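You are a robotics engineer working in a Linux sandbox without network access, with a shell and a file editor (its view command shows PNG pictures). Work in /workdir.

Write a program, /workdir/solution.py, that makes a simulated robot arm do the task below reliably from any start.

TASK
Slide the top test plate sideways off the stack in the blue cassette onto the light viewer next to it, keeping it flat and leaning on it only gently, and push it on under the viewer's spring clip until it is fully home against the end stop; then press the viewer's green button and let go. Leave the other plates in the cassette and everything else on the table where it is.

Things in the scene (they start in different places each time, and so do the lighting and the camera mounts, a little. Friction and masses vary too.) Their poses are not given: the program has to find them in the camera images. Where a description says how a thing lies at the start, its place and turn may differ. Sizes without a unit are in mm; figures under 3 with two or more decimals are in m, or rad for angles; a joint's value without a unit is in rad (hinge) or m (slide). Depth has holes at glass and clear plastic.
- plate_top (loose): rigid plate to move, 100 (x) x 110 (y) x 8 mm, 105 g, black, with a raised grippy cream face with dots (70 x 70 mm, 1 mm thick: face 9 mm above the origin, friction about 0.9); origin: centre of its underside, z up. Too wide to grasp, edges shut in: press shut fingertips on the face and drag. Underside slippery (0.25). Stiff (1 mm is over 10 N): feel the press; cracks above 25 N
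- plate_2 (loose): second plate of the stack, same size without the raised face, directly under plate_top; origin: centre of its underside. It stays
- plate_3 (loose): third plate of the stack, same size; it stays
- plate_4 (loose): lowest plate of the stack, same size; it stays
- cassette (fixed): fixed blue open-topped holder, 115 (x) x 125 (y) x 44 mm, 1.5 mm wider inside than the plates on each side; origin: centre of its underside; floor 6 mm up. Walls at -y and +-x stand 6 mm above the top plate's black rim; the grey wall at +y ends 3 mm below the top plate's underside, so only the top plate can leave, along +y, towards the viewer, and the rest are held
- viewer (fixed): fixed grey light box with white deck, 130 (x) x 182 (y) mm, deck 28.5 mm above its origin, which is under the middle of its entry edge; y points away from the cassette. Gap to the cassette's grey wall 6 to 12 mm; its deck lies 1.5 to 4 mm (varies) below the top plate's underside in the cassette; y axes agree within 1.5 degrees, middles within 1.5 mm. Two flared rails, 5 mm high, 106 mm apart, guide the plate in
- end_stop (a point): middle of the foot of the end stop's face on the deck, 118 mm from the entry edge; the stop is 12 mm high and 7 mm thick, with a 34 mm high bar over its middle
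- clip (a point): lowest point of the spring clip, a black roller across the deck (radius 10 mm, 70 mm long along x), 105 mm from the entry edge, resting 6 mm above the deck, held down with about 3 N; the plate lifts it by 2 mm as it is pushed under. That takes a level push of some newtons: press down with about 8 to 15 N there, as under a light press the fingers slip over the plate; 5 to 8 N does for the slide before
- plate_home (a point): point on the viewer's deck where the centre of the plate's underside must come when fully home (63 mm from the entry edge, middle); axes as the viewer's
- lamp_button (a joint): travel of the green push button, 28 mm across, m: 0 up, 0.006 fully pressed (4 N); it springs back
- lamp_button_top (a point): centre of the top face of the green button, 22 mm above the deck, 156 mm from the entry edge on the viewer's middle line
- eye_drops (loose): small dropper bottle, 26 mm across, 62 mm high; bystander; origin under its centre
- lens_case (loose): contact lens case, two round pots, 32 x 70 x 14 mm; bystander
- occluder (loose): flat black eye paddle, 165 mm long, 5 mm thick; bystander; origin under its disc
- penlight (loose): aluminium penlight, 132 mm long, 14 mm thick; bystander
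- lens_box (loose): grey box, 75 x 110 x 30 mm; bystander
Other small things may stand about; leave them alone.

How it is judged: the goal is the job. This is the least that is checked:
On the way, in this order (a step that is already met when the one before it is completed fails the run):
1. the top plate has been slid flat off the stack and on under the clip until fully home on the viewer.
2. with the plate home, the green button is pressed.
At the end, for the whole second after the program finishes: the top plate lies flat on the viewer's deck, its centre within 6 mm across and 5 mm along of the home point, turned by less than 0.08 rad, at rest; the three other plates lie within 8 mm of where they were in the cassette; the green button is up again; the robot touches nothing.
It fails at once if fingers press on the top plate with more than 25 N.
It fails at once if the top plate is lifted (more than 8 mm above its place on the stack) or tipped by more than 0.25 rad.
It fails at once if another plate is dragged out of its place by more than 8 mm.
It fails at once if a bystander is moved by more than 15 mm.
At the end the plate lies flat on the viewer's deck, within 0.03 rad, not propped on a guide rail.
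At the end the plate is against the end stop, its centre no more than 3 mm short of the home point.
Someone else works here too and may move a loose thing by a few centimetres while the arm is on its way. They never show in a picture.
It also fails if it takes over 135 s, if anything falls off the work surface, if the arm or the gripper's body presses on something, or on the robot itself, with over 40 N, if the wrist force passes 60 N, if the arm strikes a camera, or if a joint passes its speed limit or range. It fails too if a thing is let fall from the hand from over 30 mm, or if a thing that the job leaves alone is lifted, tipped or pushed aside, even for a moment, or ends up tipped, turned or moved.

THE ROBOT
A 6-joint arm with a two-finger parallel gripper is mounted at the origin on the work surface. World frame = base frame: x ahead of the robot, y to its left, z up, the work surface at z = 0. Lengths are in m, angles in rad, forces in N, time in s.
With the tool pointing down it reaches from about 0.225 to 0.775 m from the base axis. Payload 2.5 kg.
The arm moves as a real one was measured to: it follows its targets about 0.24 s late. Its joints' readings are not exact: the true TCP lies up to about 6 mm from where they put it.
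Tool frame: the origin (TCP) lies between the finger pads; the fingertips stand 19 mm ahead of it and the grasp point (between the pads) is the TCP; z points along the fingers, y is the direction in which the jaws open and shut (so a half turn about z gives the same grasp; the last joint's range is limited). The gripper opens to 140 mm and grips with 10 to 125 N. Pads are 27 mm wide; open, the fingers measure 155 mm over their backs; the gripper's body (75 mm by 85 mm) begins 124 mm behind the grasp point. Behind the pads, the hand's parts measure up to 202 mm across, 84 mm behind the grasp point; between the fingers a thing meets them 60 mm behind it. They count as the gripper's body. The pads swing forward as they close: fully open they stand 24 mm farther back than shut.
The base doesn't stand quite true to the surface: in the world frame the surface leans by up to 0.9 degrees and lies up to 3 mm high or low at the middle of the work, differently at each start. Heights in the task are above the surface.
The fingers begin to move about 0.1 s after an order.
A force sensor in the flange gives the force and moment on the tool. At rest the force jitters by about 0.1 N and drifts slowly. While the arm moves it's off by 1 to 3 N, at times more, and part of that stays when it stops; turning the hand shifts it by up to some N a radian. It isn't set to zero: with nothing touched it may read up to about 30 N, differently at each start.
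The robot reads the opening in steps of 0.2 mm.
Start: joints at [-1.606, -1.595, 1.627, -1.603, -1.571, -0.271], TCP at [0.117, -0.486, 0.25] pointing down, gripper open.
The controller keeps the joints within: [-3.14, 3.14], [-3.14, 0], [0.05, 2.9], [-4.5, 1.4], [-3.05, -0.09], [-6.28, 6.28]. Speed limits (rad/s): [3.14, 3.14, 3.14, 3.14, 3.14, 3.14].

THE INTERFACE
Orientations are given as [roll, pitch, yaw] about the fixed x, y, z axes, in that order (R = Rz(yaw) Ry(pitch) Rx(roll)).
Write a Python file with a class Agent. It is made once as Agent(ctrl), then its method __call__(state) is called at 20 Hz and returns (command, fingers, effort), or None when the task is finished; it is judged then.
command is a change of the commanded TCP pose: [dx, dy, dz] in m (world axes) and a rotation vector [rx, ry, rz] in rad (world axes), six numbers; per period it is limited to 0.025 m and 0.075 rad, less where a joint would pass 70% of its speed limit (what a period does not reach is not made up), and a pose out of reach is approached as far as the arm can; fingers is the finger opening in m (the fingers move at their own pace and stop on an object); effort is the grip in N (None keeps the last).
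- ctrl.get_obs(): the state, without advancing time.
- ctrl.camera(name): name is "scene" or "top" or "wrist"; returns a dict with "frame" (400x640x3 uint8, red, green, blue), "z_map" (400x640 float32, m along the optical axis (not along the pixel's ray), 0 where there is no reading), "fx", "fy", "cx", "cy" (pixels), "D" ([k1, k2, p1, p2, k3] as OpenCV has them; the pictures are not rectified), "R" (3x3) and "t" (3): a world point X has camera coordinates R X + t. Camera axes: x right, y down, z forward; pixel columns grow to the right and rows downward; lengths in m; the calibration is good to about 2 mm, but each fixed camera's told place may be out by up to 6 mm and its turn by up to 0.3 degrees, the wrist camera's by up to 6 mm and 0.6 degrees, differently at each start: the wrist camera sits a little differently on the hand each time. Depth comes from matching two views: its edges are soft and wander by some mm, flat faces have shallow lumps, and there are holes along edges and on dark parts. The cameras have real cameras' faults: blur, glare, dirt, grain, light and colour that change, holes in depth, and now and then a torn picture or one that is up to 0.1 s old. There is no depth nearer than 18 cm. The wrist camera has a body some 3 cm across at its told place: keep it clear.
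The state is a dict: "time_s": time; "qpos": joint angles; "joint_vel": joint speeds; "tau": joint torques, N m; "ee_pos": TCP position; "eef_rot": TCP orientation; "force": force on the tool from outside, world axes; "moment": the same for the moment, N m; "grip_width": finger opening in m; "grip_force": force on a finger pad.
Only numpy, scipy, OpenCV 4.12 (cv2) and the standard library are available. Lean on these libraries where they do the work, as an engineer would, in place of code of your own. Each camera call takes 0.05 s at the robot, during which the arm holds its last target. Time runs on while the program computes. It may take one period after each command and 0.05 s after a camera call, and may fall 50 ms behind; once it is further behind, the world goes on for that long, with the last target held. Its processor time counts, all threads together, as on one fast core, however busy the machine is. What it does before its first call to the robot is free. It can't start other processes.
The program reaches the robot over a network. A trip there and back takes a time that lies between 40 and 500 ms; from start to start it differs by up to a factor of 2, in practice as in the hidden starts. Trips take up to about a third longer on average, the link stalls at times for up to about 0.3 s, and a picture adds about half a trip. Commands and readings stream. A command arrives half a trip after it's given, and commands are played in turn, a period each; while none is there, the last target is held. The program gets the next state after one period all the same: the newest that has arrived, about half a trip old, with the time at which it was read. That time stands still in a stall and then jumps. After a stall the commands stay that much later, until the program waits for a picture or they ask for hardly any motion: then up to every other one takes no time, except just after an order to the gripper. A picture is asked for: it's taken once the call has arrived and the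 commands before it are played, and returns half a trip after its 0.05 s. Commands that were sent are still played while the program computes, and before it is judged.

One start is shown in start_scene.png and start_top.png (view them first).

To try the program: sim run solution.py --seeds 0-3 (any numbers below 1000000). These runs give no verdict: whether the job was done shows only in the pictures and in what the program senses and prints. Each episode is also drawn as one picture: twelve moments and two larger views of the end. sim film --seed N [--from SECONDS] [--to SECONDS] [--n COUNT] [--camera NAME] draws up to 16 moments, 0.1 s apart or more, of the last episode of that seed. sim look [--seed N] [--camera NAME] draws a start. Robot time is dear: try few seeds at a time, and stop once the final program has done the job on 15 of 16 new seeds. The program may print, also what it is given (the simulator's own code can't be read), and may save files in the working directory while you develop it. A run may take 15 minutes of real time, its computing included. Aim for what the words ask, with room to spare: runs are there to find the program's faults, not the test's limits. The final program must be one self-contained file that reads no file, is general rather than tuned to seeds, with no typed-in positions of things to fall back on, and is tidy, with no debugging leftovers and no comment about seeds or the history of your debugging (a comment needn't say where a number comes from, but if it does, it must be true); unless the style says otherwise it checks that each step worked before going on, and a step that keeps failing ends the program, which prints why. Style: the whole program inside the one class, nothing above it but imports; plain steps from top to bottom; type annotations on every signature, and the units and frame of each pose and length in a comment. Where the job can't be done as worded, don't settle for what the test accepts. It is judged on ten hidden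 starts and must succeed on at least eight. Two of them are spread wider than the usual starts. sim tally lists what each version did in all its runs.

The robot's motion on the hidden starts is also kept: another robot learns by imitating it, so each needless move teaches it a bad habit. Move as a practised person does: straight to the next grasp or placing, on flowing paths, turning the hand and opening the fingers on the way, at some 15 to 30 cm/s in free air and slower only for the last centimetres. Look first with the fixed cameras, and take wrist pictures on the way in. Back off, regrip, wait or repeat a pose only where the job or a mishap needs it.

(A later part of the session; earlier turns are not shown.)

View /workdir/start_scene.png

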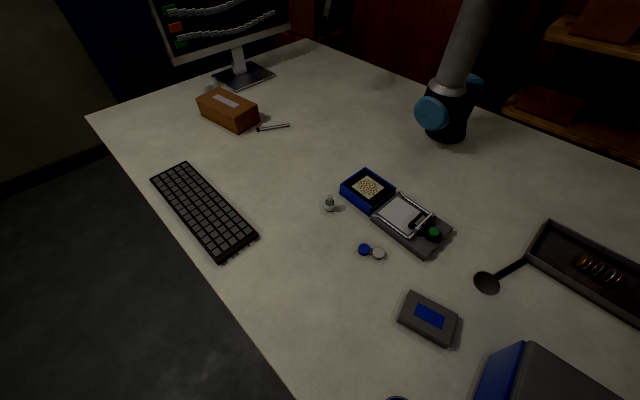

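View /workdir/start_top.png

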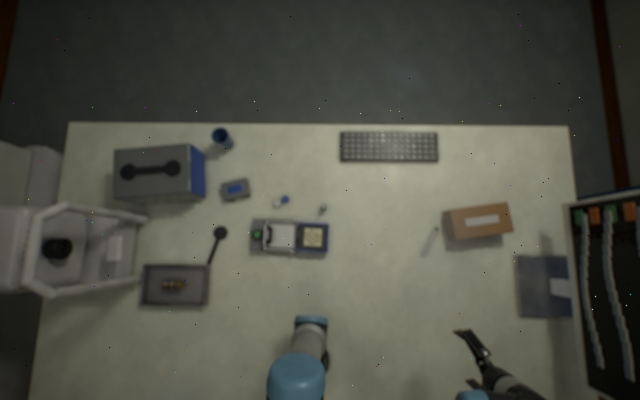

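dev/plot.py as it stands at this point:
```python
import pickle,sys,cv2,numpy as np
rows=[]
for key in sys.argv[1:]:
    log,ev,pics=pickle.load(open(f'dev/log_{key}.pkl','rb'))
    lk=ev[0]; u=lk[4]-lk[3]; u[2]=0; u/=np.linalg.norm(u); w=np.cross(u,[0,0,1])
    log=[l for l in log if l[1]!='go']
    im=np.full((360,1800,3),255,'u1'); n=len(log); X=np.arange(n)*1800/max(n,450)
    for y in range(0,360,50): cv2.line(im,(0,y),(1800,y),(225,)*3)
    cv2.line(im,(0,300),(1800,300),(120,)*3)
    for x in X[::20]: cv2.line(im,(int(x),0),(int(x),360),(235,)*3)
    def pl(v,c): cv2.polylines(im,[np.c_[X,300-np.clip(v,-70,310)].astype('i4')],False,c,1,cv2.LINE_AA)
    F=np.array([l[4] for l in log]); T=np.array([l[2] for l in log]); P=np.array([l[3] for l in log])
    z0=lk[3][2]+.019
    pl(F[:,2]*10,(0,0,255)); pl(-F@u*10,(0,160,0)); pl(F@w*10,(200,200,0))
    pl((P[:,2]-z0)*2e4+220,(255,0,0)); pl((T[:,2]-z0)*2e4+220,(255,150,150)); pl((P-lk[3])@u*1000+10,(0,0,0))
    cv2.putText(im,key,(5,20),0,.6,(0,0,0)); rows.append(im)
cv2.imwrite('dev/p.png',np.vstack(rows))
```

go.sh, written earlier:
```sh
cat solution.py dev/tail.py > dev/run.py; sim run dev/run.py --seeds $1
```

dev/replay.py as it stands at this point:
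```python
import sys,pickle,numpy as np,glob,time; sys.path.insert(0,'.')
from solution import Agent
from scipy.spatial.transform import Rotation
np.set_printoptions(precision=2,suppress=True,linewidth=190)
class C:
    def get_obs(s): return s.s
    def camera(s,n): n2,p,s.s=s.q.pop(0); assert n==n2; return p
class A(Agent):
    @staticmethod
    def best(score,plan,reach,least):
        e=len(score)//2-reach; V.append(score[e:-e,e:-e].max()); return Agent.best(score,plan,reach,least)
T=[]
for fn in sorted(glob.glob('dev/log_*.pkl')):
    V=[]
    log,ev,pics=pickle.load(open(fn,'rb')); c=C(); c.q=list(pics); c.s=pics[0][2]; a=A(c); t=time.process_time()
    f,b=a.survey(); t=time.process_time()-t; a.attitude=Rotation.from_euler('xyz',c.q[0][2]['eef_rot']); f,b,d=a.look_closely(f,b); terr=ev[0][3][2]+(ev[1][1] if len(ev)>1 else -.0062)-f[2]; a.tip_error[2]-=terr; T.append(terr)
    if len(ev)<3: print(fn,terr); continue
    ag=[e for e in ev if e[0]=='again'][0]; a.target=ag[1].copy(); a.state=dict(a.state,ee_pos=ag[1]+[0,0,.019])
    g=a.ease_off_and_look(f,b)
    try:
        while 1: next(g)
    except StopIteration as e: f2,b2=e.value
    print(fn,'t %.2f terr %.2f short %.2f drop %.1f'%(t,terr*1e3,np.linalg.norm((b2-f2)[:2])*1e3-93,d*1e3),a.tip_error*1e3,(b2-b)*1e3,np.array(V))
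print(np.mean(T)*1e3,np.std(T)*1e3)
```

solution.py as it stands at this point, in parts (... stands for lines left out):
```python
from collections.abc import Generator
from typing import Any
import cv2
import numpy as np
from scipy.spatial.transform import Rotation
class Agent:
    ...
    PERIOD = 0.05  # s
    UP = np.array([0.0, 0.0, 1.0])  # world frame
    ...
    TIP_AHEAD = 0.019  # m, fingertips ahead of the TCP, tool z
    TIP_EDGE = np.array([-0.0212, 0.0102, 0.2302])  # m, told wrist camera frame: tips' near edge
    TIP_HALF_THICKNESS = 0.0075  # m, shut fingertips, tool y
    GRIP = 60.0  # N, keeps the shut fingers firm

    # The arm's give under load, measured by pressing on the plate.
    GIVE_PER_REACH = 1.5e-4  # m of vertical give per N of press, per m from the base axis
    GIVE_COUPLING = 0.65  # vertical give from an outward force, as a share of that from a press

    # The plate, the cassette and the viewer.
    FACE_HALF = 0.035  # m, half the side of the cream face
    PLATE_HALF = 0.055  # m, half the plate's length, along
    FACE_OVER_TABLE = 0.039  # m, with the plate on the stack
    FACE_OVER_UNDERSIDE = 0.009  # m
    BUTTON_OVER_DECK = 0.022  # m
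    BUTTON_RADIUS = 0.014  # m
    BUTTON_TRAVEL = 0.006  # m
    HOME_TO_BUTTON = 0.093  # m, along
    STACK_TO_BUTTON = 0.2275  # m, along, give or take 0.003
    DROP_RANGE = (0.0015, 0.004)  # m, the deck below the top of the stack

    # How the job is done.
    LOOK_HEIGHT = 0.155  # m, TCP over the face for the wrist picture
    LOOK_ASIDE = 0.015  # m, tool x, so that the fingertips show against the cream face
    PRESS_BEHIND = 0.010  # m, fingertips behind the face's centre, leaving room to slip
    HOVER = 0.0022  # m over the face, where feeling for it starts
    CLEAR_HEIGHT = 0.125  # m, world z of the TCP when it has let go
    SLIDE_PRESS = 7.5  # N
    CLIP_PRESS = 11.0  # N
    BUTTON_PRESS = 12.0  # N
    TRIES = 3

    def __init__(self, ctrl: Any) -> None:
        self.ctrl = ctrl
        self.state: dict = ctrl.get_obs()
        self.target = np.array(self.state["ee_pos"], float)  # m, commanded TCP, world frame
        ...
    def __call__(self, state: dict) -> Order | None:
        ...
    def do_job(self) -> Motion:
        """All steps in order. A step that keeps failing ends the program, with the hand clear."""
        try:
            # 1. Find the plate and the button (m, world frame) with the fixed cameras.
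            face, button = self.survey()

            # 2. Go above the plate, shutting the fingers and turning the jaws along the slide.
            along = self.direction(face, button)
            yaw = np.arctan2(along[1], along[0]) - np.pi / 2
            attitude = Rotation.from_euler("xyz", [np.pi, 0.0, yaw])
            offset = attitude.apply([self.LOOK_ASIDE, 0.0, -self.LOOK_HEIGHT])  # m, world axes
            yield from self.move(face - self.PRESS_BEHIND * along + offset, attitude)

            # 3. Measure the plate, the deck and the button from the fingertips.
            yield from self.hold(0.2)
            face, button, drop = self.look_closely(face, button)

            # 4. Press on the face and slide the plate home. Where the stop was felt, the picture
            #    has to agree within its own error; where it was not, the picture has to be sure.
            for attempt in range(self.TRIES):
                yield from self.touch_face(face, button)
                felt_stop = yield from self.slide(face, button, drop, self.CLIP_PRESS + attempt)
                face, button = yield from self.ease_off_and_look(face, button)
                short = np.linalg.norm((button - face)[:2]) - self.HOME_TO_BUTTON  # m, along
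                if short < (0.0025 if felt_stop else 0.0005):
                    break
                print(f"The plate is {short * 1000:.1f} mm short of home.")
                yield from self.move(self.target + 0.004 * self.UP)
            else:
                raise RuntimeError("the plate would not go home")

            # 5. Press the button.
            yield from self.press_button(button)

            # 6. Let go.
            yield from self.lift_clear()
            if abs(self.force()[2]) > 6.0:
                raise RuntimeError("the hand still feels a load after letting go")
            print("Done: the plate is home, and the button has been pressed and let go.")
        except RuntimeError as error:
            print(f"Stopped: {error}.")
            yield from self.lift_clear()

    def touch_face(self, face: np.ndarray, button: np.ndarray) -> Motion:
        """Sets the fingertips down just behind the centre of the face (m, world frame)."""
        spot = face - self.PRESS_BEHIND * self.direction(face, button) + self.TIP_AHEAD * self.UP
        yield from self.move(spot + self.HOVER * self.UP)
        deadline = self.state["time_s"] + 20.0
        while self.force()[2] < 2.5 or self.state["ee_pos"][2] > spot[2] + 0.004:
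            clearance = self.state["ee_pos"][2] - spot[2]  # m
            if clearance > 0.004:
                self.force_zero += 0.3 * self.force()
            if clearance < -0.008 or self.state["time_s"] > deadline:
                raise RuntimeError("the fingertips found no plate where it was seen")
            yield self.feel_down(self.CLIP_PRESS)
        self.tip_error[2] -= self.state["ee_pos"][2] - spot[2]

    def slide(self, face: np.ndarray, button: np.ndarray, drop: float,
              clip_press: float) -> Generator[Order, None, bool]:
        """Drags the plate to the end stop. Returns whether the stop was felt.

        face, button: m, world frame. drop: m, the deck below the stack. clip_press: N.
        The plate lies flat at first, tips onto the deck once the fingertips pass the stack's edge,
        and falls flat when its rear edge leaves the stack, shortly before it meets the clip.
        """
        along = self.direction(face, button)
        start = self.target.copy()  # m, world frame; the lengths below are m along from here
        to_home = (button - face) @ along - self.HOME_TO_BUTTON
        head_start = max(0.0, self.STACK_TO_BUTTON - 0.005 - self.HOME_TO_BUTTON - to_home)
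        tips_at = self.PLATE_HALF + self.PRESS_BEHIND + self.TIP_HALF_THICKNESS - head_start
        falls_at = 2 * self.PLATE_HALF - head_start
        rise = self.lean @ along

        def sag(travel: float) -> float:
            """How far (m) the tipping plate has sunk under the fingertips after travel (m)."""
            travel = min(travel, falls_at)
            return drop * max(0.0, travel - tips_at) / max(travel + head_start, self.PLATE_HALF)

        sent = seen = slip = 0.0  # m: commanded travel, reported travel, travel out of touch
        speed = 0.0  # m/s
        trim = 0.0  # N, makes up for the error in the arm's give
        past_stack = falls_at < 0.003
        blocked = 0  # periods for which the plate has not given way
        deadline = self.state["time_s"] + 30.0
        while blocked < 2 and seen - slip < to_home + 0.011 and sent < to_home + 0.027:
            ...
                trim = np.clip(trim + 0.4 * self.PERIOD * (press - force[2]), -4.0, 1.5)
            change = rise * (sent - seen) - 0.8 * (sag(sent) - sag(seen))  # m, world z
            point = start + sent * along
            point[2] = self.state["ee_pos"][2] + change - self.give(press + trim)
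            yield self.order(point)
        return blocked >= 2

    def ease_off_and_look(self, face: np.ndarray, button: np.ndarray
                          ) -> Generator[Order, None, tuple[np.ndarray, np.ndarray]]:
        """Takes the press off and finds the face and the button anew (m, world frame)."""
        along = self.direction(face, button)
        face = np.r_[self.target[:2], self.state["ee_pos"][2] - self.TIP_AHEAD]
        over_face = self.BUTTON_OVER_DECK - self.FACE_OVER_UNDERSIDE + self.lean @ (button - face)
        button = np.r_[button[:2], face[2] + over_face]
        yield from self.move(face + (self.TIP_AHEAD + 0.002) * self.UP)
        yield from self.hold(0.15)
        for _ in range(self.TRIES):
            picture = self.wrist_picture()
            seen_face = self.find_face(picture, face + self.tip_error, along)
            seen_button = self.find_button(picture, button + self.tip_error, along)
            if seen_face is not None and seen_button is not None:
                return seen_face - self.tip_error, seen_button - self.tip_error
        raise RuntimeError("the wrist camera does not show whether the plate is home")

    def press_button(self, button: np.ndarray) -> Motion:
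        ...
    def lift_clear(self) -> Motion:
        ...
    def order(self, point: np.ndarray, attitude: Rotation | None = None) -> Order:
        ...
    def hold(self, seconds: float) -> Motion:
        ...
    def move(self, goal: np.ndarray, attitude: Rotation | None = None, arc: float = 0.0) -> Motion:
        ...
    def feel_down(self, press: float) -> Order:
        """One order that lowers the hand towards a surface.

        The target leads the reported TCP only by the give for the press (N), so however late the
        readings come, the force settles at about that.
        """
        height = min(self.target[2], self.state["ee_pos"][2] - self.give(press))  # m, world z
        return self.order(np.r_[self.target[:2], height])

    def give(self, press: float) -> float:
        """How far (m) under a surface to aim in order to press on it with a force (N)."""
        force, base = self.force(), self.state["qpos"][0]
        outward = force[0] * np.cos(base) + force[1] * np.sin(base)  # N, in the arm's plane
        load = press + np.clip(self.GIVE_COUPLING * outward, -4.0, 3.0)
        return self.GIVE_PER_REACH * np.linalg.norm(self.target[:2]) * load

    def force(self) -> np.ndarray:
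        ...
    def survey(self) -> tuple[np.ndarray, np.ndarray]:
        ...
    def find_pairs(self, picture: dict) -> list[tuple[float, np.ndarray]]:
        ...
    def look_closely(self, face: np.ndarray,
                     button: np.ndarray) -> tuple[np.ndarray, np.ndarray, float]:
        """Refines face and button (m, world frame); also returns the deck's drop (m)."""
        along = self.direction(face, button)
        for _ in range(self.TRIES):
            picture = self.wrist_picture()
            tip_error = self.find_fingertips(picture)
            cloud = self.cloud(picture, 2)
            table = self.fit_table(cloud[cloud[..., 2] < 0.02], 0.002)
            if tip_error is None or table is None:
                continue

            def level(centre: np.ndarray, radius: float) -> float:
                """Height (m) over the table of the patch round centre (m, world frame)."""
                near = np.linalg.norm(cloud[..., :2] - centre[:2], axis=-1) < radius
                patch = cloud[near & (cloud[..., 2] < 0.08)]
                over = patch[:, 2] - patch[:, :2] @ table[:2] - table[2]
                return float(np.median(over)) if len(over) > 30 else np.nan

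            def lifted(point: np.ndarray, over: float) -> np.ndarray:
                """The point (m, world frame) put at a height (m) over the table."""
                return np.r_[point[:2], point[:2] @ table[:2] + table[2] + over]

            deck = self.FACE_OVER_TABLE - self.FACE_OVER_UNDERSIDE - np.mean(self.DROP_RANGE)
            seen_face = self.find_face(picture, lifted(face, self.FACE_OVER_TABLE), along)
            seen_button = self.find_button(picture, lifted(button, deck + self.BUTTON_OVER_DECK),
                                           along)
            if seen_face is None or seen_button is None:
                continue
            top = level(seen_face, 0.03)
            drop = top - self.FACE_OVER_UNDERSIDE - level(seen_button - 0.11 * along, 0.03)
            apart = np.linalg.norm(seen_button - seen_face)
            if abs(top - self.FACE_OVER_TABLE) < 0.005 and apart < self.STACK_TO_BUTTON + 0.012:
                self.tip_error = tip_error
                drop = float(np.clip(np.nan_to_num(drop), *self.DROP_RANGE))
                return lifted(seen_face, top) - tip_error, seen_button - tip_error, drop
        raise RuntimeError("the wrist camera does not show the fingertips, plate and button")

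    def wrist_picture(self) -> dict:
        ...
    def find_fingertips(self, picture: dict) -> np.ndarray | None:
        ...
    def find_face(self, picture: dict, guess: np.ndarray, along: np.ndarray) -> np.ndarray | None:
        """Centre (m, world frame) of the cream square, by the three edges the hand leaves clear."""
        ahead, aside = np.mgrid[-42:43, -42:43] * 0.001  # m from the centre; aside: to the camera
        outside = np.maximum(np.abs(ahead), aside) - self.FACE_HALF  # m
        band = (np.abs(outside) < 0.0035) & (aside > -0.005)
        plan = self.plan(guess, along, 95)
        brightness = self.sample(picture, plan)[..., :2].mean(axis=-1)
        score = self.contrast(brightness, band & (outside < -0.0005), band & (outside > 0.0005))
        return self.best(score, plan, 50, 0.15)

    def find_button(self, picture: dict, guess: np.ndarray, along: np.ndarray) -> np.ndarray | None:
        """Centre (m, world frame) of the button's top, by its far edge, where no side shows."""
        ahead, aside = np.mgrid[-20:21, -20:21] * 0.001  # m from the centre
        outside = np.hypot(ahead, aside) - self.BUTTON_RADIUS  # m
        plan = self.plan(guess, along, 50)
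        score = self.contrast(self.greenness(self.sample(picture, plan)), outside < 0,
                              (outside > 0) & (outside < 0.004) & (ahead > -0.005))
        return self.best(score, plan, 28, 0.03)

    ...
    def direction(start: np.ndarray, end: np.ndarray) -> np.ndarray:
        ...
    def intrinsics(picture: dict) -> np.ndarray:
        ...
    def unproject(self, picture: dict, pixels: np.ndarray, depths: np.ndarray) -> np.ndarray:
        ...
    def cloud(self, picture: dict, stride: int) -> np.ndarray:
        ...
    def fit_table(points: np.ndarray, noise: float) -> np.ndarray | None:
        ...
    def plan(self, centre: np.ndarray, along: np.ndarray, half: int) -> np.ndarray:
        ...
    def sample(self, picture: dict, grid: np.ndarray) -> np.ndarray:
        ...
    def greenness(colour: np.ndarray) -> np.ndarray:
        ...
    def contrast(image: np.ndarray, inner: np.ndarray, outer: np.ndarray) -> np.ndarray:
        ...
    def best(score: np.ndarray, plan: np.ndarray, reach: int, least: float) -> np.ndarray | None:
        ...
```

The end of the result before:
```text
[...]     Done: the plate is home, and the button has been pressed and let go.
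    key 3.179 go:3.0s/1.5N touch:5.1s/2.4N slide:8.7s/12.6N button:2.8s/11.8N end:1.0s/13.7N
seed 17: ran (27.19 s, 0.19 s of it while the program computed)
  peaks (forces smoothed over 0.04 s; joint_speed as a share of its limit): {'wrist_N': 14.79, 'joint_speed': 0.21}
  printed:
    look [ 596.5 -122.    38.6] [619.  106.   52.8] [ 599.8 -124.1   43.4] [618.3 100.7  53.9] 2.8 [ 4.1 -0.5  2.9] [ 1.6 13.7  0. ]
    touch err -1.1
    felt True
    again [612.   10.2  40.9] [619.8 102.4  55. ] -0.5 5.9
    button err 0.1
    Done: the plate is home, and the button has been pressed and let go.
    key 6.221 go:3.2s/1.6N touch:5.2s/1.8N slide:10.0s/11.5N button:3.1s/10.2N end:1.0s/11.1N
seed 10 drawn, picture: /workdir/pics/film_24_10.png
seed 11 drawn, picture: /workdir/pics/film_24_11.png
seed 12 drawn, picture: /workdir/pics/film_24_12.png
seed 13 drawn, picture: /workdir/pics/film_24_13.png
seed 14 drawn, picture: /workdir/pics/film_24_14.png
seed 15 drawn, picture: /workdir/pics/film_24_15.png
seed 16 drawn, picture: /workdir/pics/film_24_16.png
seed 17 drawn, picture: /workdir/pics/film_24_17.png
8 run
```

```bash
cd /workdir; python3 dev/plot.py 3.945 1.941 3.311 6.221 0.678
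```

View /workdir/dev/p.png

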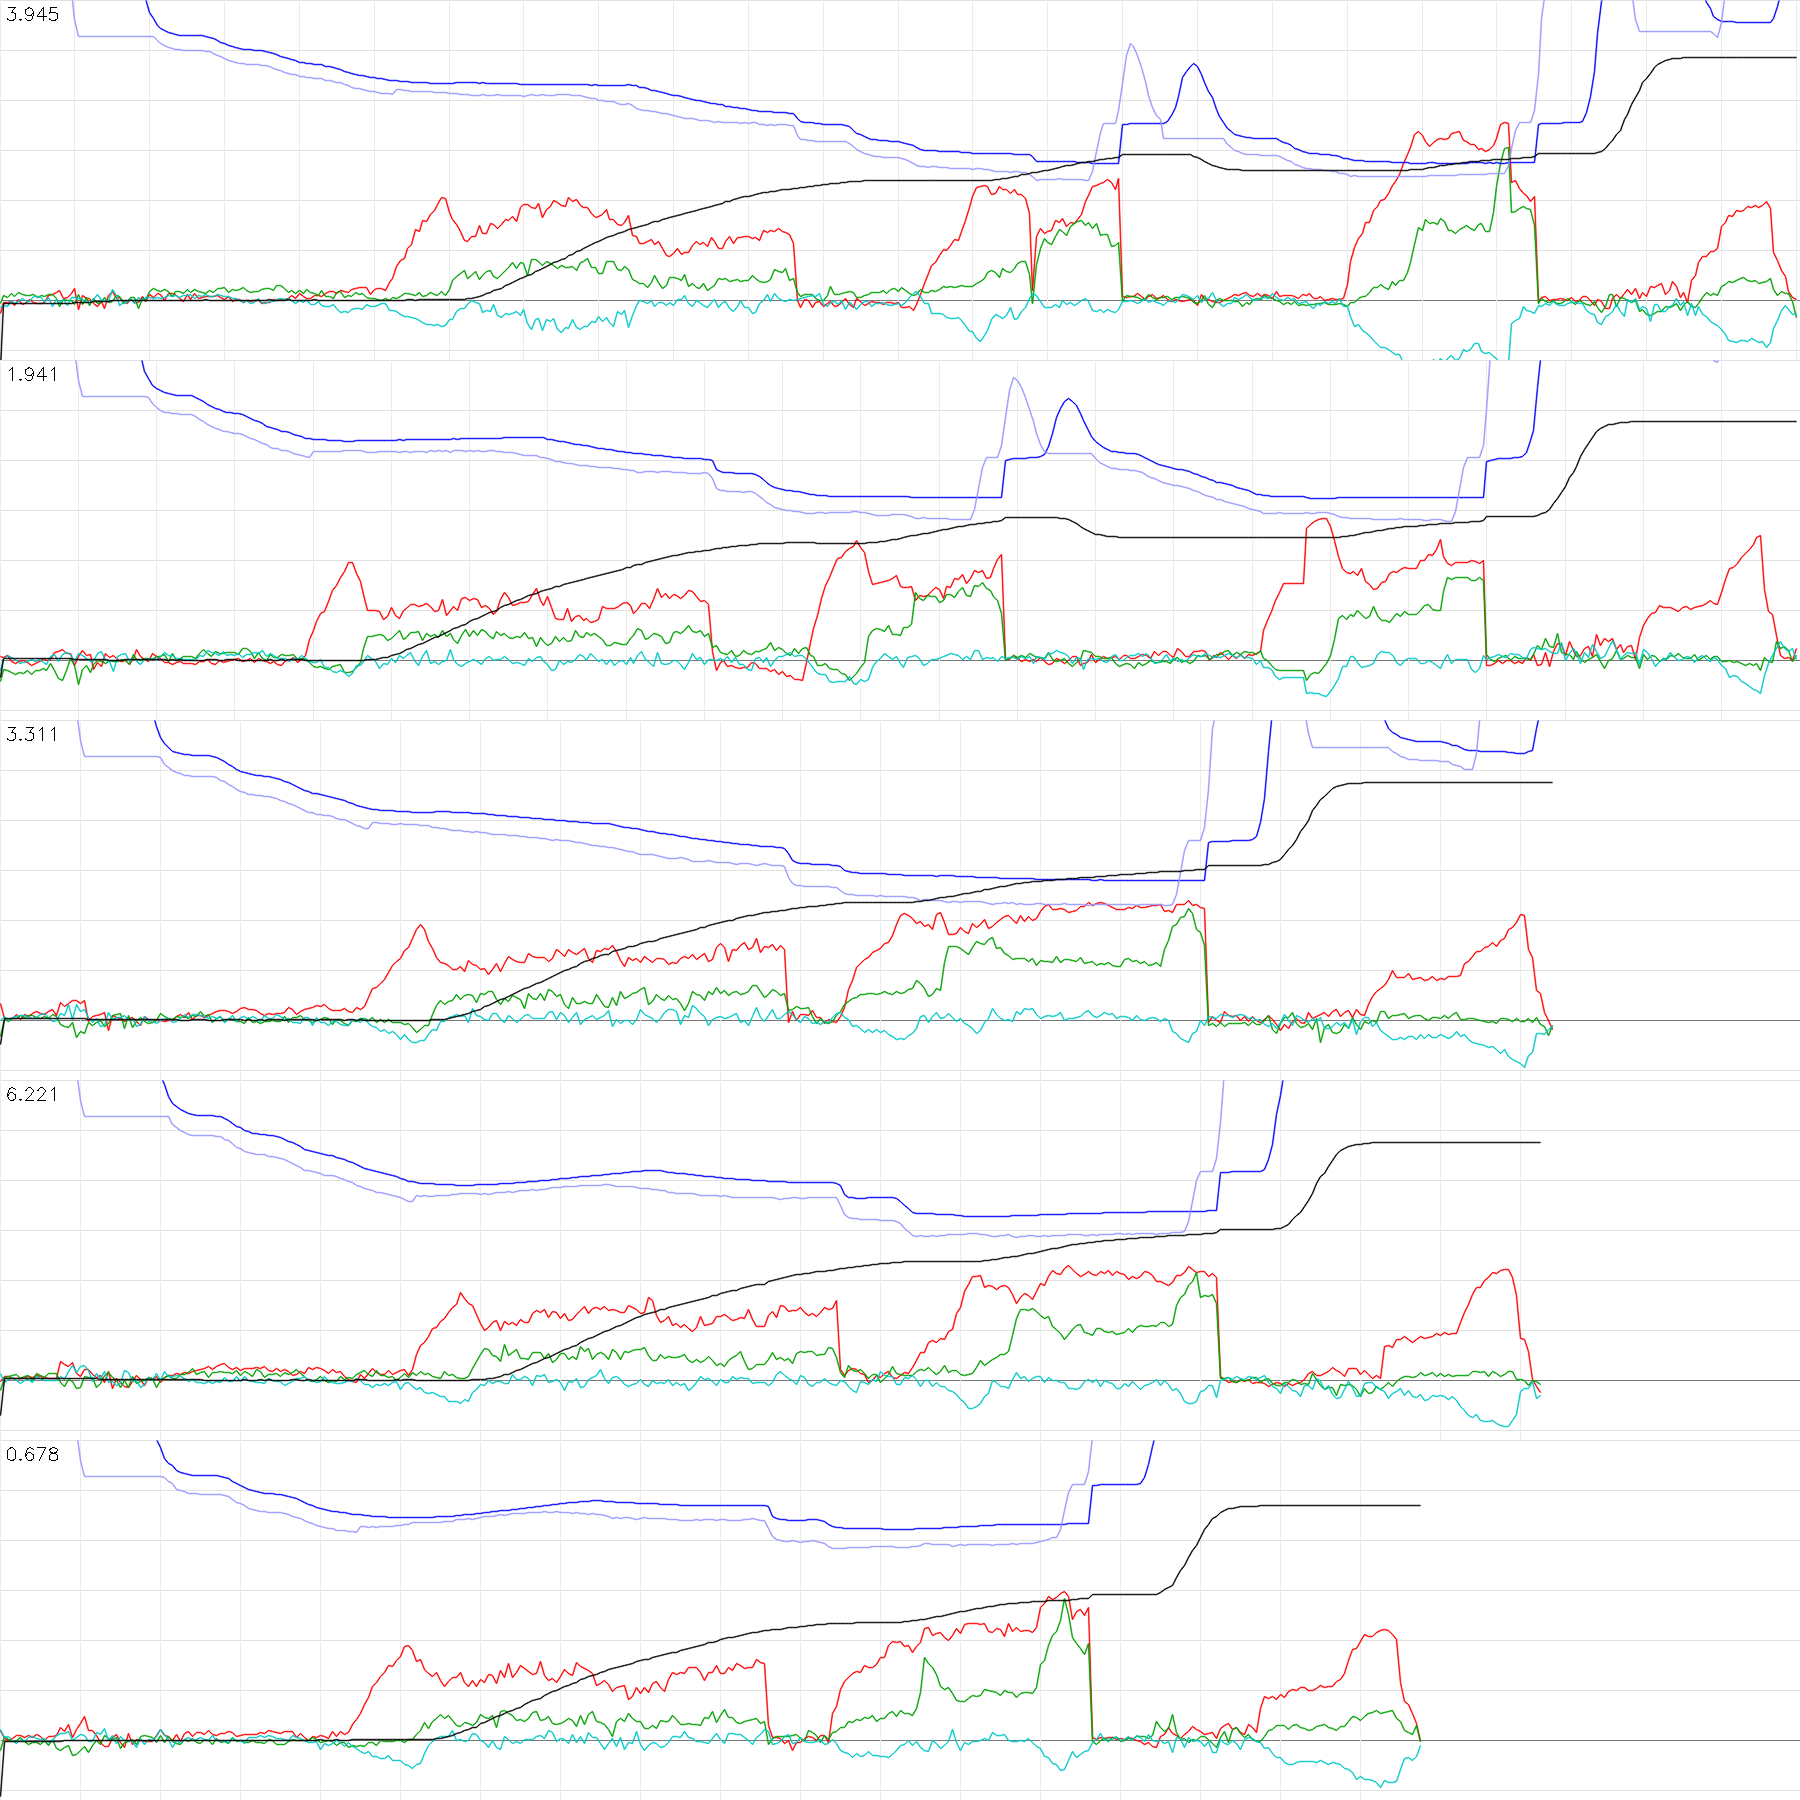

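```bash
cd /workdir; cat > dev/fit.py <<'E'
import pickle,numpy as np,glob
np.set_printoptions(precision=2,suppress=True,linewidth=170)
R=[];K=[]
for k,fn in enumerate(sorted(glob.glob('dev/log_*'))):
    log,ev,pics=pickle.load(open(fn,'rb'))
    idx=[i for i,l in enumerate(log) if l[1]=='slide']
    if not idx: continue
    n=next((j for j in range(1,len(idx)) if idx[j]!=idx[j-1]+1),len(idx)); L=[log[i] for i in idx[:n]]
    u=ev[0][4]-ev[0][3]; u[2]=0; u/=np.linalg.norm(u)
    T=np.array([l[2] for l in L]);P=np.array([l[3] for l in L]);F=np.array([l[4] for l in L]);q=np.array([l[6][0] for l in L])
    st,sp=(T-T[0])@u,(P-T[0])@u
    lag=int(np.median([i-np.searchsorted(st[:100],sp[i]+.0004) for i in range(35,60)]))
    for i in range(lag+10,len(L)-8):
        v=(st[i-lag]-st[i-lag-4])/.2
        if v<.004 or F[i-5:i+3,2].min()<3: continue
        e=np.array([np.cos(q[i]),np.sin(q[i]),0]); r=np.hypot(*P[i,:2]); d=P[i,2]-T[i-lag-2:i-lag+3,2].mean()
        R.append([F[i,2],d*1e3,r,F[i]@e,u@e,v*1e3]);K.append(k)
    print(fn,'lag',lag,'cos %.2f r %.2f'%(u@e,r))
R=np.array(R);K=np.array(K);Fz,d,r,Fo,c,v=R.T
for name,X in dict(a=[Fz*r,Fo*r],b=[Fz*r,Fo*r,c],c=[Fz*r,Fo*r,c,c*v],d=[Fz*r,Fo*r,c,r*0+1],e=[Fz*r,Fz,Fo*r,Fo,c,r*0+1]).items():
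    X=np.array(X).T; w=np.linalg.lstsq(X,d,rcond=None)[0]; res=(X@w-d)/(.15*r)
    print(name,w*1e3,'rms N %.2f'%res.std(),np.array([res[K==k].mean() for k in np.unique(K)]))
E
python3 dev/fit.py
```

```text
dev/log_0.228.pkl lag 14 cos -0.50 r 0.49
dev/log_0.302.pkl lag 16 cos -0.39 r 0.51
dev/log_0.482.pkl lag 12 cos -0.30 r 0.46
dev/log_0.678.pkl lag 16 cos 0.35 r 0.62
dev/log_0.748.pkl lag 12 cos 0.20 r 0.52
dev/log_1.455.pkl lag 14 cos -0.37 r 0.47
dev/log_1.941.pkl lag 14 cos -0.59 r 0.50
dev/log_2.030.pkl lag 15 cos 0.07 r 0.57
dev/log_2.447.pkl lag 12 cos 0.02 r 0.47
dev/log_2.455.pkl lag 15 cos -0.12 r 0.53
dev/log_2.898.pkl lag 12 cos 0.28 r 0.60
dev/log_3.179.pkl lag 13 cos 0.03 r 0.48
dev/log_3.311.pkl lag 16 cos -0.31 r 0.58
dev/log_3.945.pkl lag 16 cos 0.28 r 0.50
dev/log_6.221.pkl lag 15 cos -0.12 r 0.61
dev/log_6.570.pkl lag 16 cos 0.24 r 0.54
a [163.13 111.3 ] rms N 0.76 [-0.02  0.4  -0.59 -0.16  0.54 -0.49 -0.5   0.16  0.25 -0.23 -0.63  0.08  0.17  0.24 -0.3   0.18]
b [161.69  92.24 -62.41] rms N 0.75 [ 0.14  0.46 -0.45 -0.3   0.5  -0.34 -0.29  0.08  0.18 -0.23 -0.64  0.09  0.15  0.23 -0.29  0.11]
c [ 161.09   81.96 -167.92    3.84] rms N 0.73 [ 0.26  0.46 -0.36 -0.35  0.46 -0.36 -0.34  0.01  0.1  -0.23 -0.62  0.04  0.12  0.25 -0.32  0.07]
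d [153.31  95.56 -34.94  43.89] rms N 0.73 [ 0.09  0.39 -0.41 -0.19  0.59 -0.29 -0.26  0.17  0.3  -0.23 -0.56  0.22  0.11  0.45 -0.3   0.18]
e [ 174.29  -12.36 -135.06  122.55  -34.1    52.2 ] rms N 0.70 [ 0.17  0.39 -0.36  0.1   0.41 -0.17 -0.19  0.21  0.23 -0.26 -0.25  0.05 -0.05 -0.05 -0.26  0.12]
```

```bash
cd /workdir; cat > dev/ed5.py <<'E'
s=open('solution.py').read()
def rep(a,b):
    global s
    assert s.count(a)==1,(s.count(a),a); s=s.replace(a,b)
def between(a,b,new):
    global s
    i=s.index(a); j=s.index(b,i); s=s[:i]+new+s[j:]
rep('1.5e-4','1.6e-4'); rep('GIVE_COUPLING = 0.65','GIVE_COUPLING = 0.68')
rep('PRESS_BEHIND = 0.010','PRESS_BEHIND = 0.016'); rep('HOVER = 0.0022','HOVER = 0.002')
rep('SLIDE_PRESS = 7.5','SLIDE_PRESS = 7.0')
rep('    CLIP_PRESS = 11.0  # N\n','    TOUCH_PRESS = 10.5  # N, the most while feeling for the face\n    CLIP_PRESS = 11.0  # N\n')
rep('self.feel_down(self.CLIP_PRESS)','self.feel_down(self.TOUCH_PRESS)')
rep('face - self.PRESS_BEHIND * along + offset','face - 0.01 * along + offset')
rep('''            offset = attitude.apply([self.LOOK_ASIDE, 0.0, -self.LOOK_HEIGHT])  # m, world axes
            yield from self.move(face - 0.01 * along + offset, attitude)''','''            yield from self.move(face + attitude.apply(self.LOOK_FROM), attitude)''')
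between('    LOOK_HEIGHT =','    PRESS_BEHIND','''    # m, tool axes: the TCP from the face for the wrist picture, with the tips seen against the face.
    LOOK_FROM = np.array([0.015, 0.008, -0.155])
''')
rep('self.CLIP_PRESS + attempt','self.CLIP_PRESS + 0.5 * attempt')
between('        sent = seen = slip','    def ease_off_and_look','''        sent = seen = slip = 0.0  # m: commanded travel, reported travel, travel without the plate
        aside = 0.0  # m to the right, yielded to the walls and rails
        speed = 0.0  # m/s
        trim = 0.0  # N, makes up for the error in the arm's give
        past_stack = falls_at < 0.003
        blocked = 0  # periods for which the plate has not given way
        deadline = self.state["time_s"] + 30.0
        while sent < to_home + self.PRESS_BEHIND + self.OVERRUN:
            if self.state["time_s"] > deadline:
                raise RuntimeError("the fingertips keep losing the plate")

            # What the fingertips feel (N), and how far the plate has still to go (m).
            force = self.force()
            normal, drag, sideways = force[2], -force @ along, force @ right
            touching = normal > 2.5
            slipping = past_stack and drag > max(4.5, 0.82 * normal)
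            now = (self.state["ee_pos"] - start) @ along
            slip += now - seen if slipping or not touching else 0.0
            seen = now
            left = to_home - (seen - slip)
            past_stack |= seen > falls_at + (0.008 if touching else -0.004)
            blocked = blocked + 1 if drag > max(6.0, 0.72 * normal) else 0
            if blocked >= 2 and left < 0.006:
                break

            # How fast to go on (m/s): slowly where the plate falls, slips or nears the stop.
            if not touching:
                wanted = 0.0
            elif slipping:
                wanted = 0.006
            elif past_stack:
                wanted = np.interp(left - (sent - seen), [0.0, 0.006], [0.007, 0.014])
            else:
                wanted = np.interp(sent, [tips_at - 0.015, tips_at, falls_at - 0.008, falls_at],
                                   [0.036, 0.021, 0.021, 0.009])
            speed += np.clip(wanted - speed, -0.004, 0.003)
            sent += speed * self.PERIOD

            # How hard to press (N). The drag is foreseen, as its readings come too late.
            press = clip_press if past_stack else self.SLIDE_PRESS
            if touching and speed > 0.005:
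                trim = np.clip(trim + 0.4 * self.PERIOD * (press - normal), -4.0, 2.0)
                aside += 8e-5 * self.PERIOD * sideways
            foreseen = min(1.0, speed / 0.005) * (0.65 if past_stack else 0.3) * press
            give = self.give(press + trim, 0.6 * sideways * right - foreseen * along)

            # Aim under the face by the arm's give, allowing for the face's rise or fall ahead.
            change = rise * (sent - seen) - 0.8 * (sag(sent) - sag(seen))  # m, world z
            point = start + sent * along + aside * right
            point[2] = self.state["ee_pos"][2] + change - give
            yield self.order(point)
        return blocked >= 2

''')
rep('''        start = self.target.copy()  # m, world frame; the''','''        right = np.cross(along, self.UP)
        start = self.target.copy()  # m, world frame; the''')
rep('    CLEAR_HEIGHT =','    OVERRUN = 0.016  # m past the home point that the fingertips may go, clear of the clip\n    CLEAR_HEIGHT =')
between('        height = min(self.target[2], self.state','        return self.GIVE_PER','''        height = self.state["ee_pos"][2] - self.give(press, self.force())  # m, world z
        return self.order(np.r_[self.target[:2], min(self.target[2], height)])

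    def give(self, press: float, level: np.ndarray) -> float:
        """How far (m) under a surface to aim for a press (N), given the level force (N, world)."""
        base = self.state["qpos"][0]
        outward = level[0] * np.cos(base) + level[1] * np.sin(base)  # N, in the arm's plane
        load = press + np.clip(self.GIVE_COUPLING * outward, -5.0, 3.5)
''')
open('solution.py','w').write(s)
E
python3 dev/ed5.py; sh dev/go.sh 11; sh dev/go.sh 13;  sh dev/go.sh 6; python3 dev/plot.py 3.945 1.941 2.161
```

View /workdir/dev/p.png

```text
seed 11: ran (28.95 s, 0.18 s of it while the program computed)
  peaks (forces smoothed over 0.04 s; joint_speed as a share of its limit): {'wrist_N': 25.17, 'joint_speed': 0.25}
  printed:
    look [436.   -9.5  37.3] [514.  209.5  47.3] [441.9  -7.5  38.3] [515.2 208.6  44.9] 3.9 [-5.4 -1.5 -2.9] [ 0.3 -4.9  0. ]
    touch err -0.5
    felt True
    again [487.6 124.   33.6] [517.8 212.3  46.2] 0.3 5.1
    button err 0.5
    Done: the plate is home, and the button has been pressed and let go.
    key 3.945 go:3.0s/2.8N touch:5.5s/2.4N slide:11.9s/18.3N button:2.5s/14.8N end:1.1s/10.3N
seed 11 drawn, picture: /workdir/pics/film_25_11.png
1 run
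seed 13: ran (24.42 s, 0.17 s of it while the program computed)
  peaks (forces smoothed over 0.04 s; joint_speed as a share of its limit): {'wrist_N': 15.31, 'joint_speed': 0.21}
  printed:
    look [ 511.  -218.    38.4] [479.5  10.   51.1] [ 513.2 -219.8   42.2] [473.5   2.9  50.7] 2.9 [ 1.5 -4.3  2.9] [-6.6  6.5  0. ]
    touch err 0.2
    felt True
    again [490.1 -86.1  39.4] [474.8   5.3  53.1] -0.4 -1.4
    button err -0.2
    Done: the plate is home, and the button has been pressed and let go.
    key 1.941 go:2.6s/2.1N touch:3.8s/1.5N slide:9.9s/14.4N button:3.1s/11.0N end:1.0s/10.4N
seed 13 drawn, picture: /workdir/pics/film_26_13.png
1 run
seed 6: ran (13.02 s, 0.17 s of it while the program computed)
  peaks (forces smoothed over 0.04 s; joint_speed as a share of its limit): {'wrist_N': 35.27, 'joint_speed': 0.21}
  printed:
    look [ 463.  -183.5   45. ] [547.   32.5  55.8] [ 433.5 -171.7   45.7] [540.8  32.8  54.6] 1.5 [-0.9 -1.8  4.5] [-11.8   3.5   0. ]
    touch err -0.0
    Stopped: the hand met something hard.
    key 2.161 go:2.5s/1.6N touch:4.3s/1.6N slide:2.7s/25.1N
seed 6 drawn, picture: /workdir/pics/film_27_6.png
1 run
```

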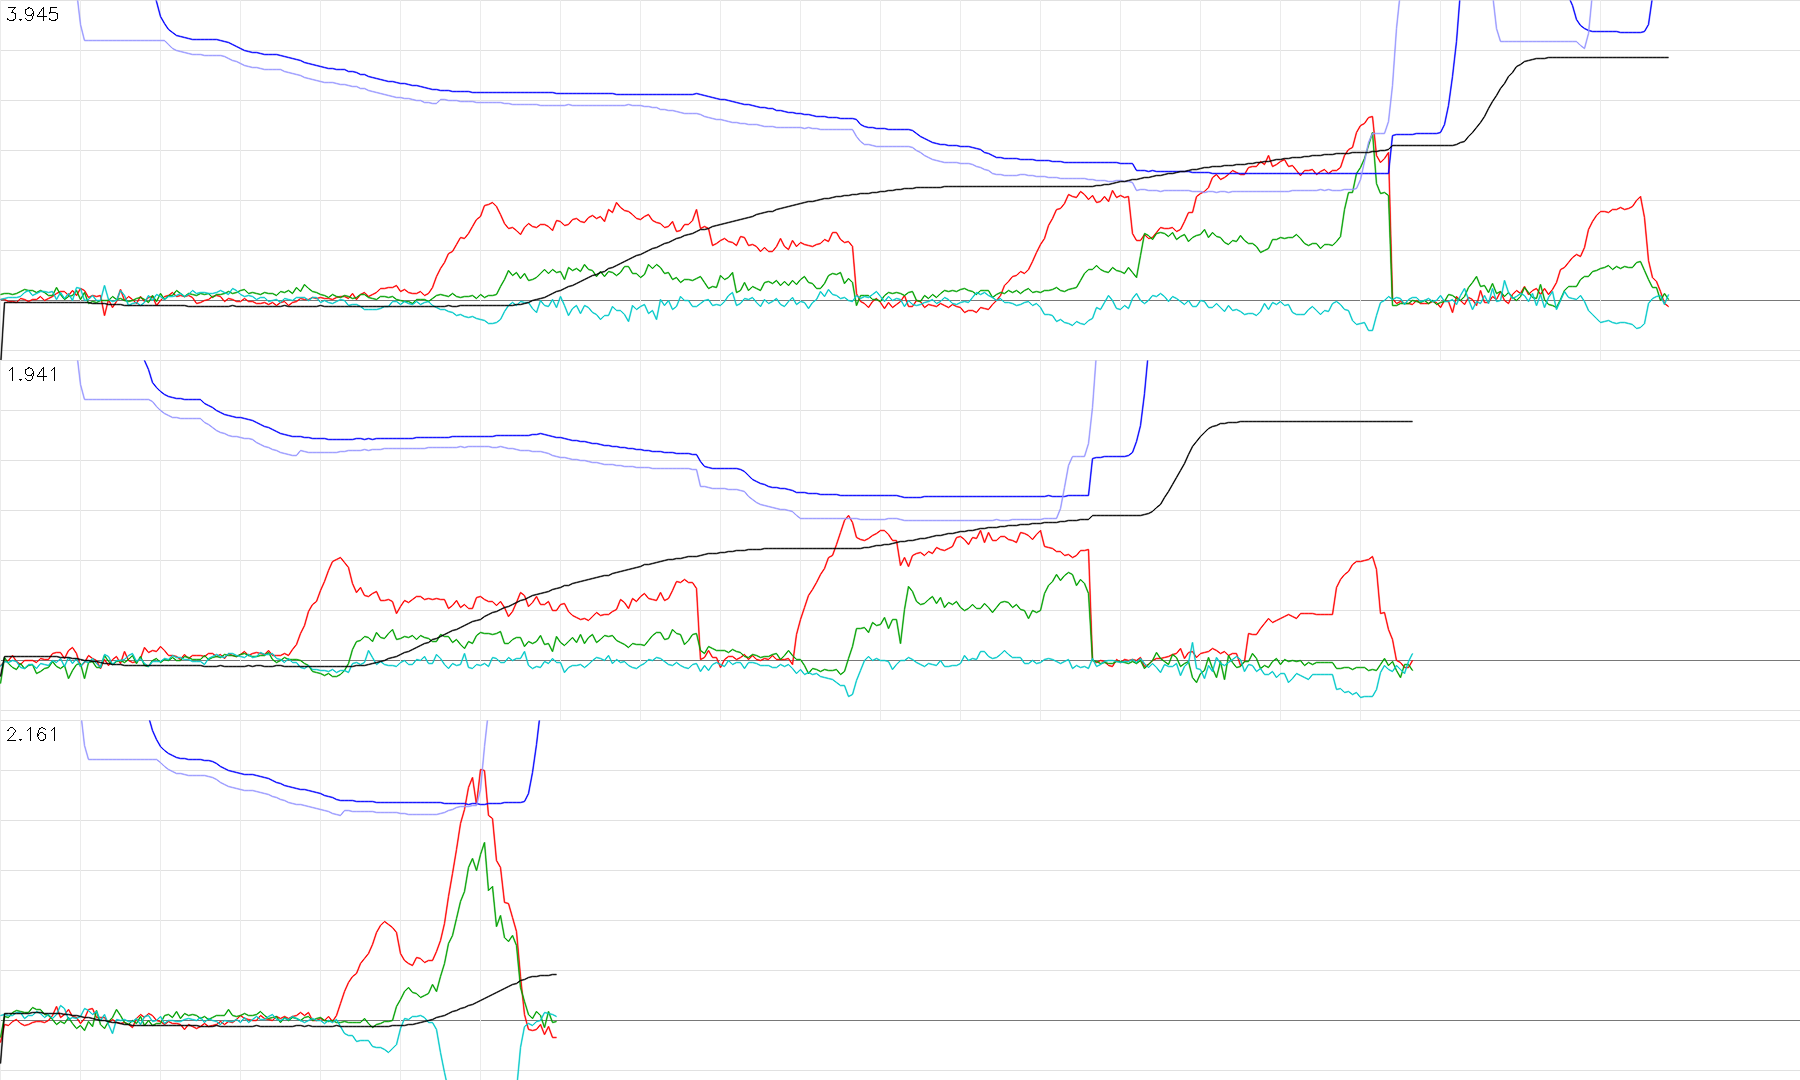

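```bash
cd /workdir; cat > dev/ff.py <<'E'
import sys,pickle,numpy as np,cv2; sys.path.insert(0,'.')
from solution import Agent
log,ev,pics=pickle.load(open('dev/log_2.161.pkl','rb'))
class C:
    def get_obs(s): return pics[2][2]
a=Agent(C()); p=pics[2][1]; f,b=ev[0][1:3]; u=a.direction(f,b); f=f.copy(); f[2]=.05
class B(Agent):
    @staticmethod
    def best(score,plan,*k):
        im=np.exp(a.sample(p,plan))-12
        cv2.imwrite('dev/w.png',np.hstack([cv2.resize(p['frame'][...,::-1],(917,573)),cv2.resize(np.hstack([im[...,::-1].astype('u1'),cv2.applyColorMap(np.clip(score*300+60,0,255).astype('u1'),cv2.COLORMAP_TURBO)]),None,fx=3,fy=3)])); print(score.max())
B(C()).find_face(p,f,u); print(len(pics))
E
python3 dev/ff.py
```

View /workdir/dev/w.png

```text
0.43161842
3
```

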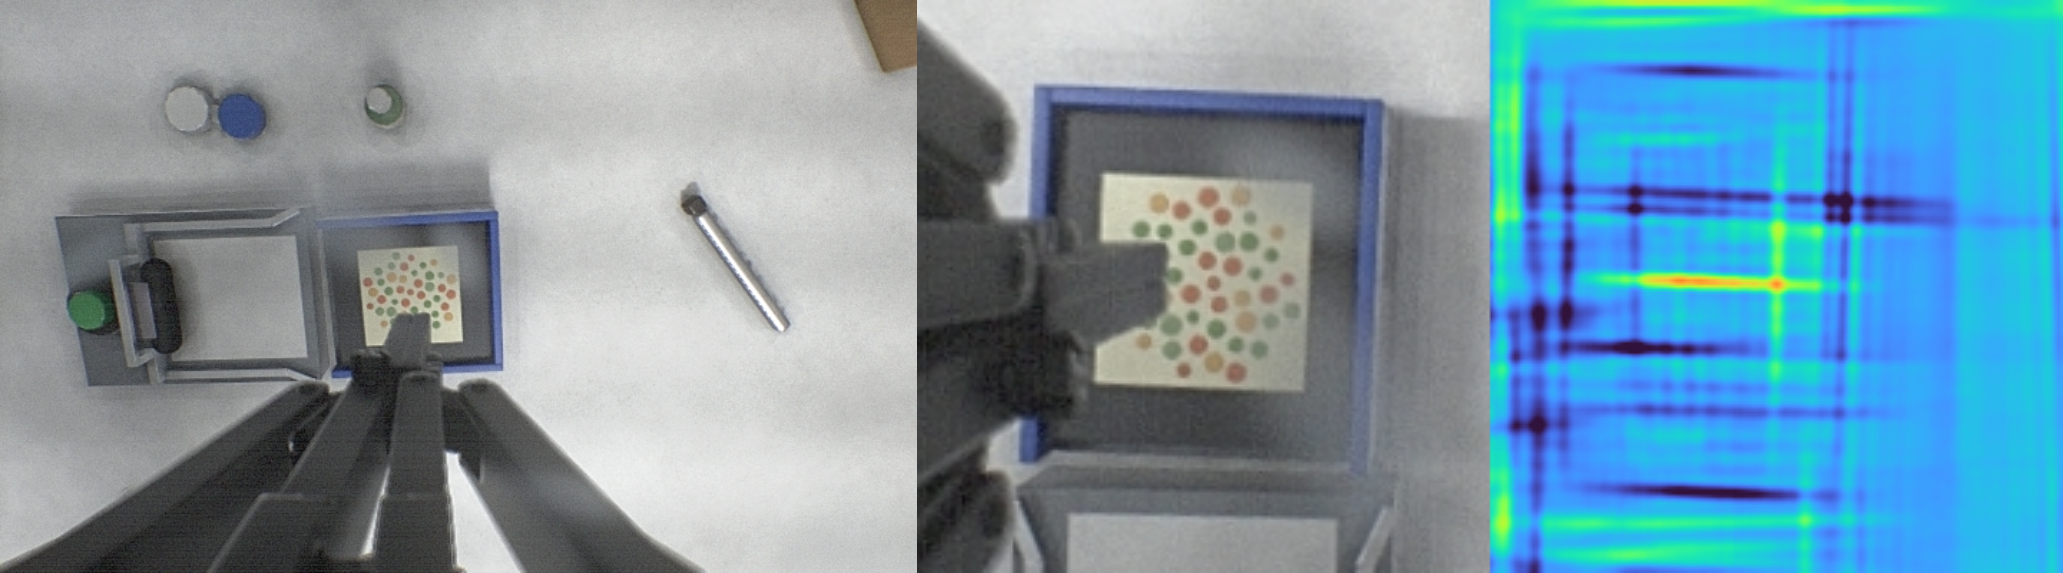

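```bash
cd /workdir; cat > dev/ed6.py <<'E'
s=open('solution.py').read()
def rep(a,b):
    global s
    assert s.count(a)==1,(s.count(a),a); s=s.replace(a,b)
def between(a,b,new):
    global s
    i=s.index(a); j=s.index(b,i); s=s[:i]+new+s[j:]
between('        outside = np.maximum(np.abs(ahead)','    def find_button','''        plan = self.plan(guess, along, 95)
        colour = self.sample(picture, plan)
        creaminess = colour[..., 0] + colour[..., 1] - colour[..., 2]
        score = np.ones_like(creaminess)
        clear = (aside > -0.005) & (aside < self.FACE_HALF)
        for outward, span in ((ahead, clear), (-ahead, clear), (aside, abs(ahead) < self.FACE_HALF)):
            outside = outward - self.FACE_HALF  # m
            step = self.contrast(creaminess, span & (abs(outside + 0.002) < 0.0015),
                                 span & (abs(outside - 0.002) < 0.0015))
            score *= np.cbrt(np.clip(step, 0.0, None))
        return self.best(score, plan, 50, 0.2)

''')
rep('''            if abs(top - self.FACE_OVER_TABLE) < 0.005 and apart < self.STACK_TO_BUTTON + 0.012:
''','''            turned = abs(np.cross(along, self.direction(seen_face, seen_button))[2])  # rad
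            if (abs(top - self.FACE_OVER_TABLE) < 0.005 and turned < 0.08
                    and apart < self.STACK_TO_BUTTON + 0.012):
''')
rep('slipping = past_stack and drag > max(4.5, 0.82 * normal)','slipping = np.hypot(drag, sideways) > max(5.0, 0.82 * normal)')
rep('-4.0, 2.0)','-4.0, 1.0)')
rep('''            press = clip_press if past_stack else self.SLIDE_PRESS
''','''            press = self.SLIDE_PRESS
            if past_stack:
                press = clip_press - np.interp(left, [0.004, 0.010], [1.0, 0.0])
''')
open('solution.py','w').write(s)
t=open('dev/replay.py').read()
t=t.replace("V.append(score[e:-e,e:-e].max());","S=score[e:-e,e:-e].copy(); i,j=np.unravel_index(S.argmax(),S.shape); V.append(S.max()); S[max(i-7,0):i+8,max(j-7,0):j+8]=0; V.extend([S.max()] if reach==50 else []);")
t=t.replace("f,b=a.survey();","f,b=a.survey(); u0=a.direction(f,b);").replace("if len(ev)<3: print(fn,terr); continue","if len(ev)<3: print(fn,terr,f*1e3,np.array(V)); continue")
t=t.replace("np.array(V))\nprint","np.array(V),'turn %.3f'%np.cross(u0,a.direction(f,b))[2],'lat %.1f %.1f'%(lambda x:(min(x),max(x)))([l[4]@np.cross(u0,[0,0,1]) for l in log if l[1]=='slide' and .005<(l[3]-f)@u0<.09]))\nprint")
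open('dev/replay.py','w').write(t)
E
python3 dev/ed6.py; python3 dev/replay.py
```

```text
dev/log_0.228.pkl t 0.27 terr -0.21 short -0.12 drop 1.7 [-3.67 -1.98 -0.59] [2.2  1.4  3.33] [0.96 0.61 0.23 0.8  0.3  0.31] turn 0.029 lat -0.6 1.4
dev/log_0.302.pkl t 0.22 terr 0.31 short 0.49 drop 2.7 [-1.16  0.69  0.79] [1.49 2.63 2.65] [1.03 0.63 0.35 0.94 0.49 0.4 ] turn 0.014 lat -1.1 1.3
dev/log_0.482.pkl t 0.23 terr -0.41 short 0.98 drop 1.7 [-3.21  2.75  0.2 ] [3.04 0.73 1.98] [0.7  0.5  0.18 0.48 0.3  0.14] turn 0.034 lat -1.3 0.9
dev/log_0.678.pkl t 0.22 terr 0.26 short -0.46 drop 2.0 [2.08 5.16 3.67] [ 2.59 -0.46  1.06] [0.81 0.57 0.36 0.93 0.5  0.41] turn 0.020 lat -1.0 1.0
dev/log_0.748.pkl t 0.23 terr -1.12 short 0.15 drop 2.9 [ 4.14 -3.56 -2.78] [ 1.12  1.64 -0.07] [0.93 0.64 0.15 0.83 0.48 0.15] turn 0.021 lat -1.6 1.4
dev/log_1.455.pkl t 0.23 terr 0.84 short 0.45 drop 2.8 [-0.36 -0.52  1.33] [4.26 1.11 2.5 ] [0.99 0.69 0.35 0.86 0.47 0.35] turn 0.017 lat -0.9 1.1
dev/log_1.941.pkl t 0.22 terr 0.13 short -0.35 drop 2.9 [ 1.51 -4.27  2.7 ] [1.34 2.39 2.45] [0.94 0.64 0.26 1.   0.41 0.33] turn 0.040 lat -1.2 0.9
dev/log_2.030.pkl t 0.23 terr 0.56 short 1.19 drop 2.0 [-1.93  4.62 -4.48] [ 1.97 -0.11  1.6 ] [0.97 0.69 0.31 0.98 0.52 0.29] turn 0.040 lat -1.1 1.6
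dev/log_2.161.pkl 0.0003338910840729181 [ 463.85 -182.29   45.31] [0.5  0.32 0.31]
dev/log_2.447.pkl t 0.23 terr 0.06 short 0.88 drop 2.3 [ 0.06 -3.65 -0.03] [1.02 0.25 2.77] [0.77 0.51 0.14 0.41 0.24 0.1 ] turn 0.032 lat -0.6 2.9
dev/log_2.455.pkl t 0.22 terr -1.38 short 0.98 drop 3.0 [ 0.39 -0.5   2.68] [ 2.29  1.62 -2.05] [1.03 0.78 0.38 0.95 0.4  0.41] turn 0.015 lat -1.5 2.4
dev/log_2.898.pkl t 0.23 terr 0.77 short 1.24 drop 2.3 [ 2.26 -0.09  3.3 ] [1.12 0.22 1.06] [1.03 0.66 0.35 1.09 0.45 0.39] turn 0.022 lat -1.6 0.5
dev/log_3.179.pkl t 0.23 terr -0.94 short -0.46 drop 1.5 [-2.83 -0.25  3.59] [2.77 1.19 1.88] [1.05 0.62 0.32 0.96 0.42 0.31] turn 0.022 lat -1.5 0.8
dev/log_3.311.pkl t 0.23 terr -0.48 short 0.42 drop 1.9 [-1.36 -2.1   1.6 ] [1.66 1.53 0.53] [1.07 0.67 0.38 1.04 0.33 0.41] turn 0.018 lat -0.6 1.5
dev/log_3.945.pkl t 0.22 terr -0.52 short 0.26 drop 3.9 [-5.38 -1.52 -2.43] [2.59 3.66 1.3 ] [0.96 0.59 0.29 0.96 0.49 0.34] turn 0.016 lat -2.1 0.8
dev/log_6.221.pkl t 0.22 terr -1.12 short -0.36 drop 2.8 [ 4.05 -0.51  4.01] [1.48 1.72 1.17] [0.96 0.71 0.25 0.93 0.51 0.23] turn 0.017 lat -1.0 1.1
dev/log_6.570.pkl t 0.22 terr 1.19 short 1.44 drop 1.8 [ 1.08 -1.79 -5.58] [3.19 0.11 2.71] [0.94 0.59 0.35 1.06 0.5  0.34] turn 0.041 lat -1.3 1.0
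-0.1020771097221438 0.7339836042342022
```

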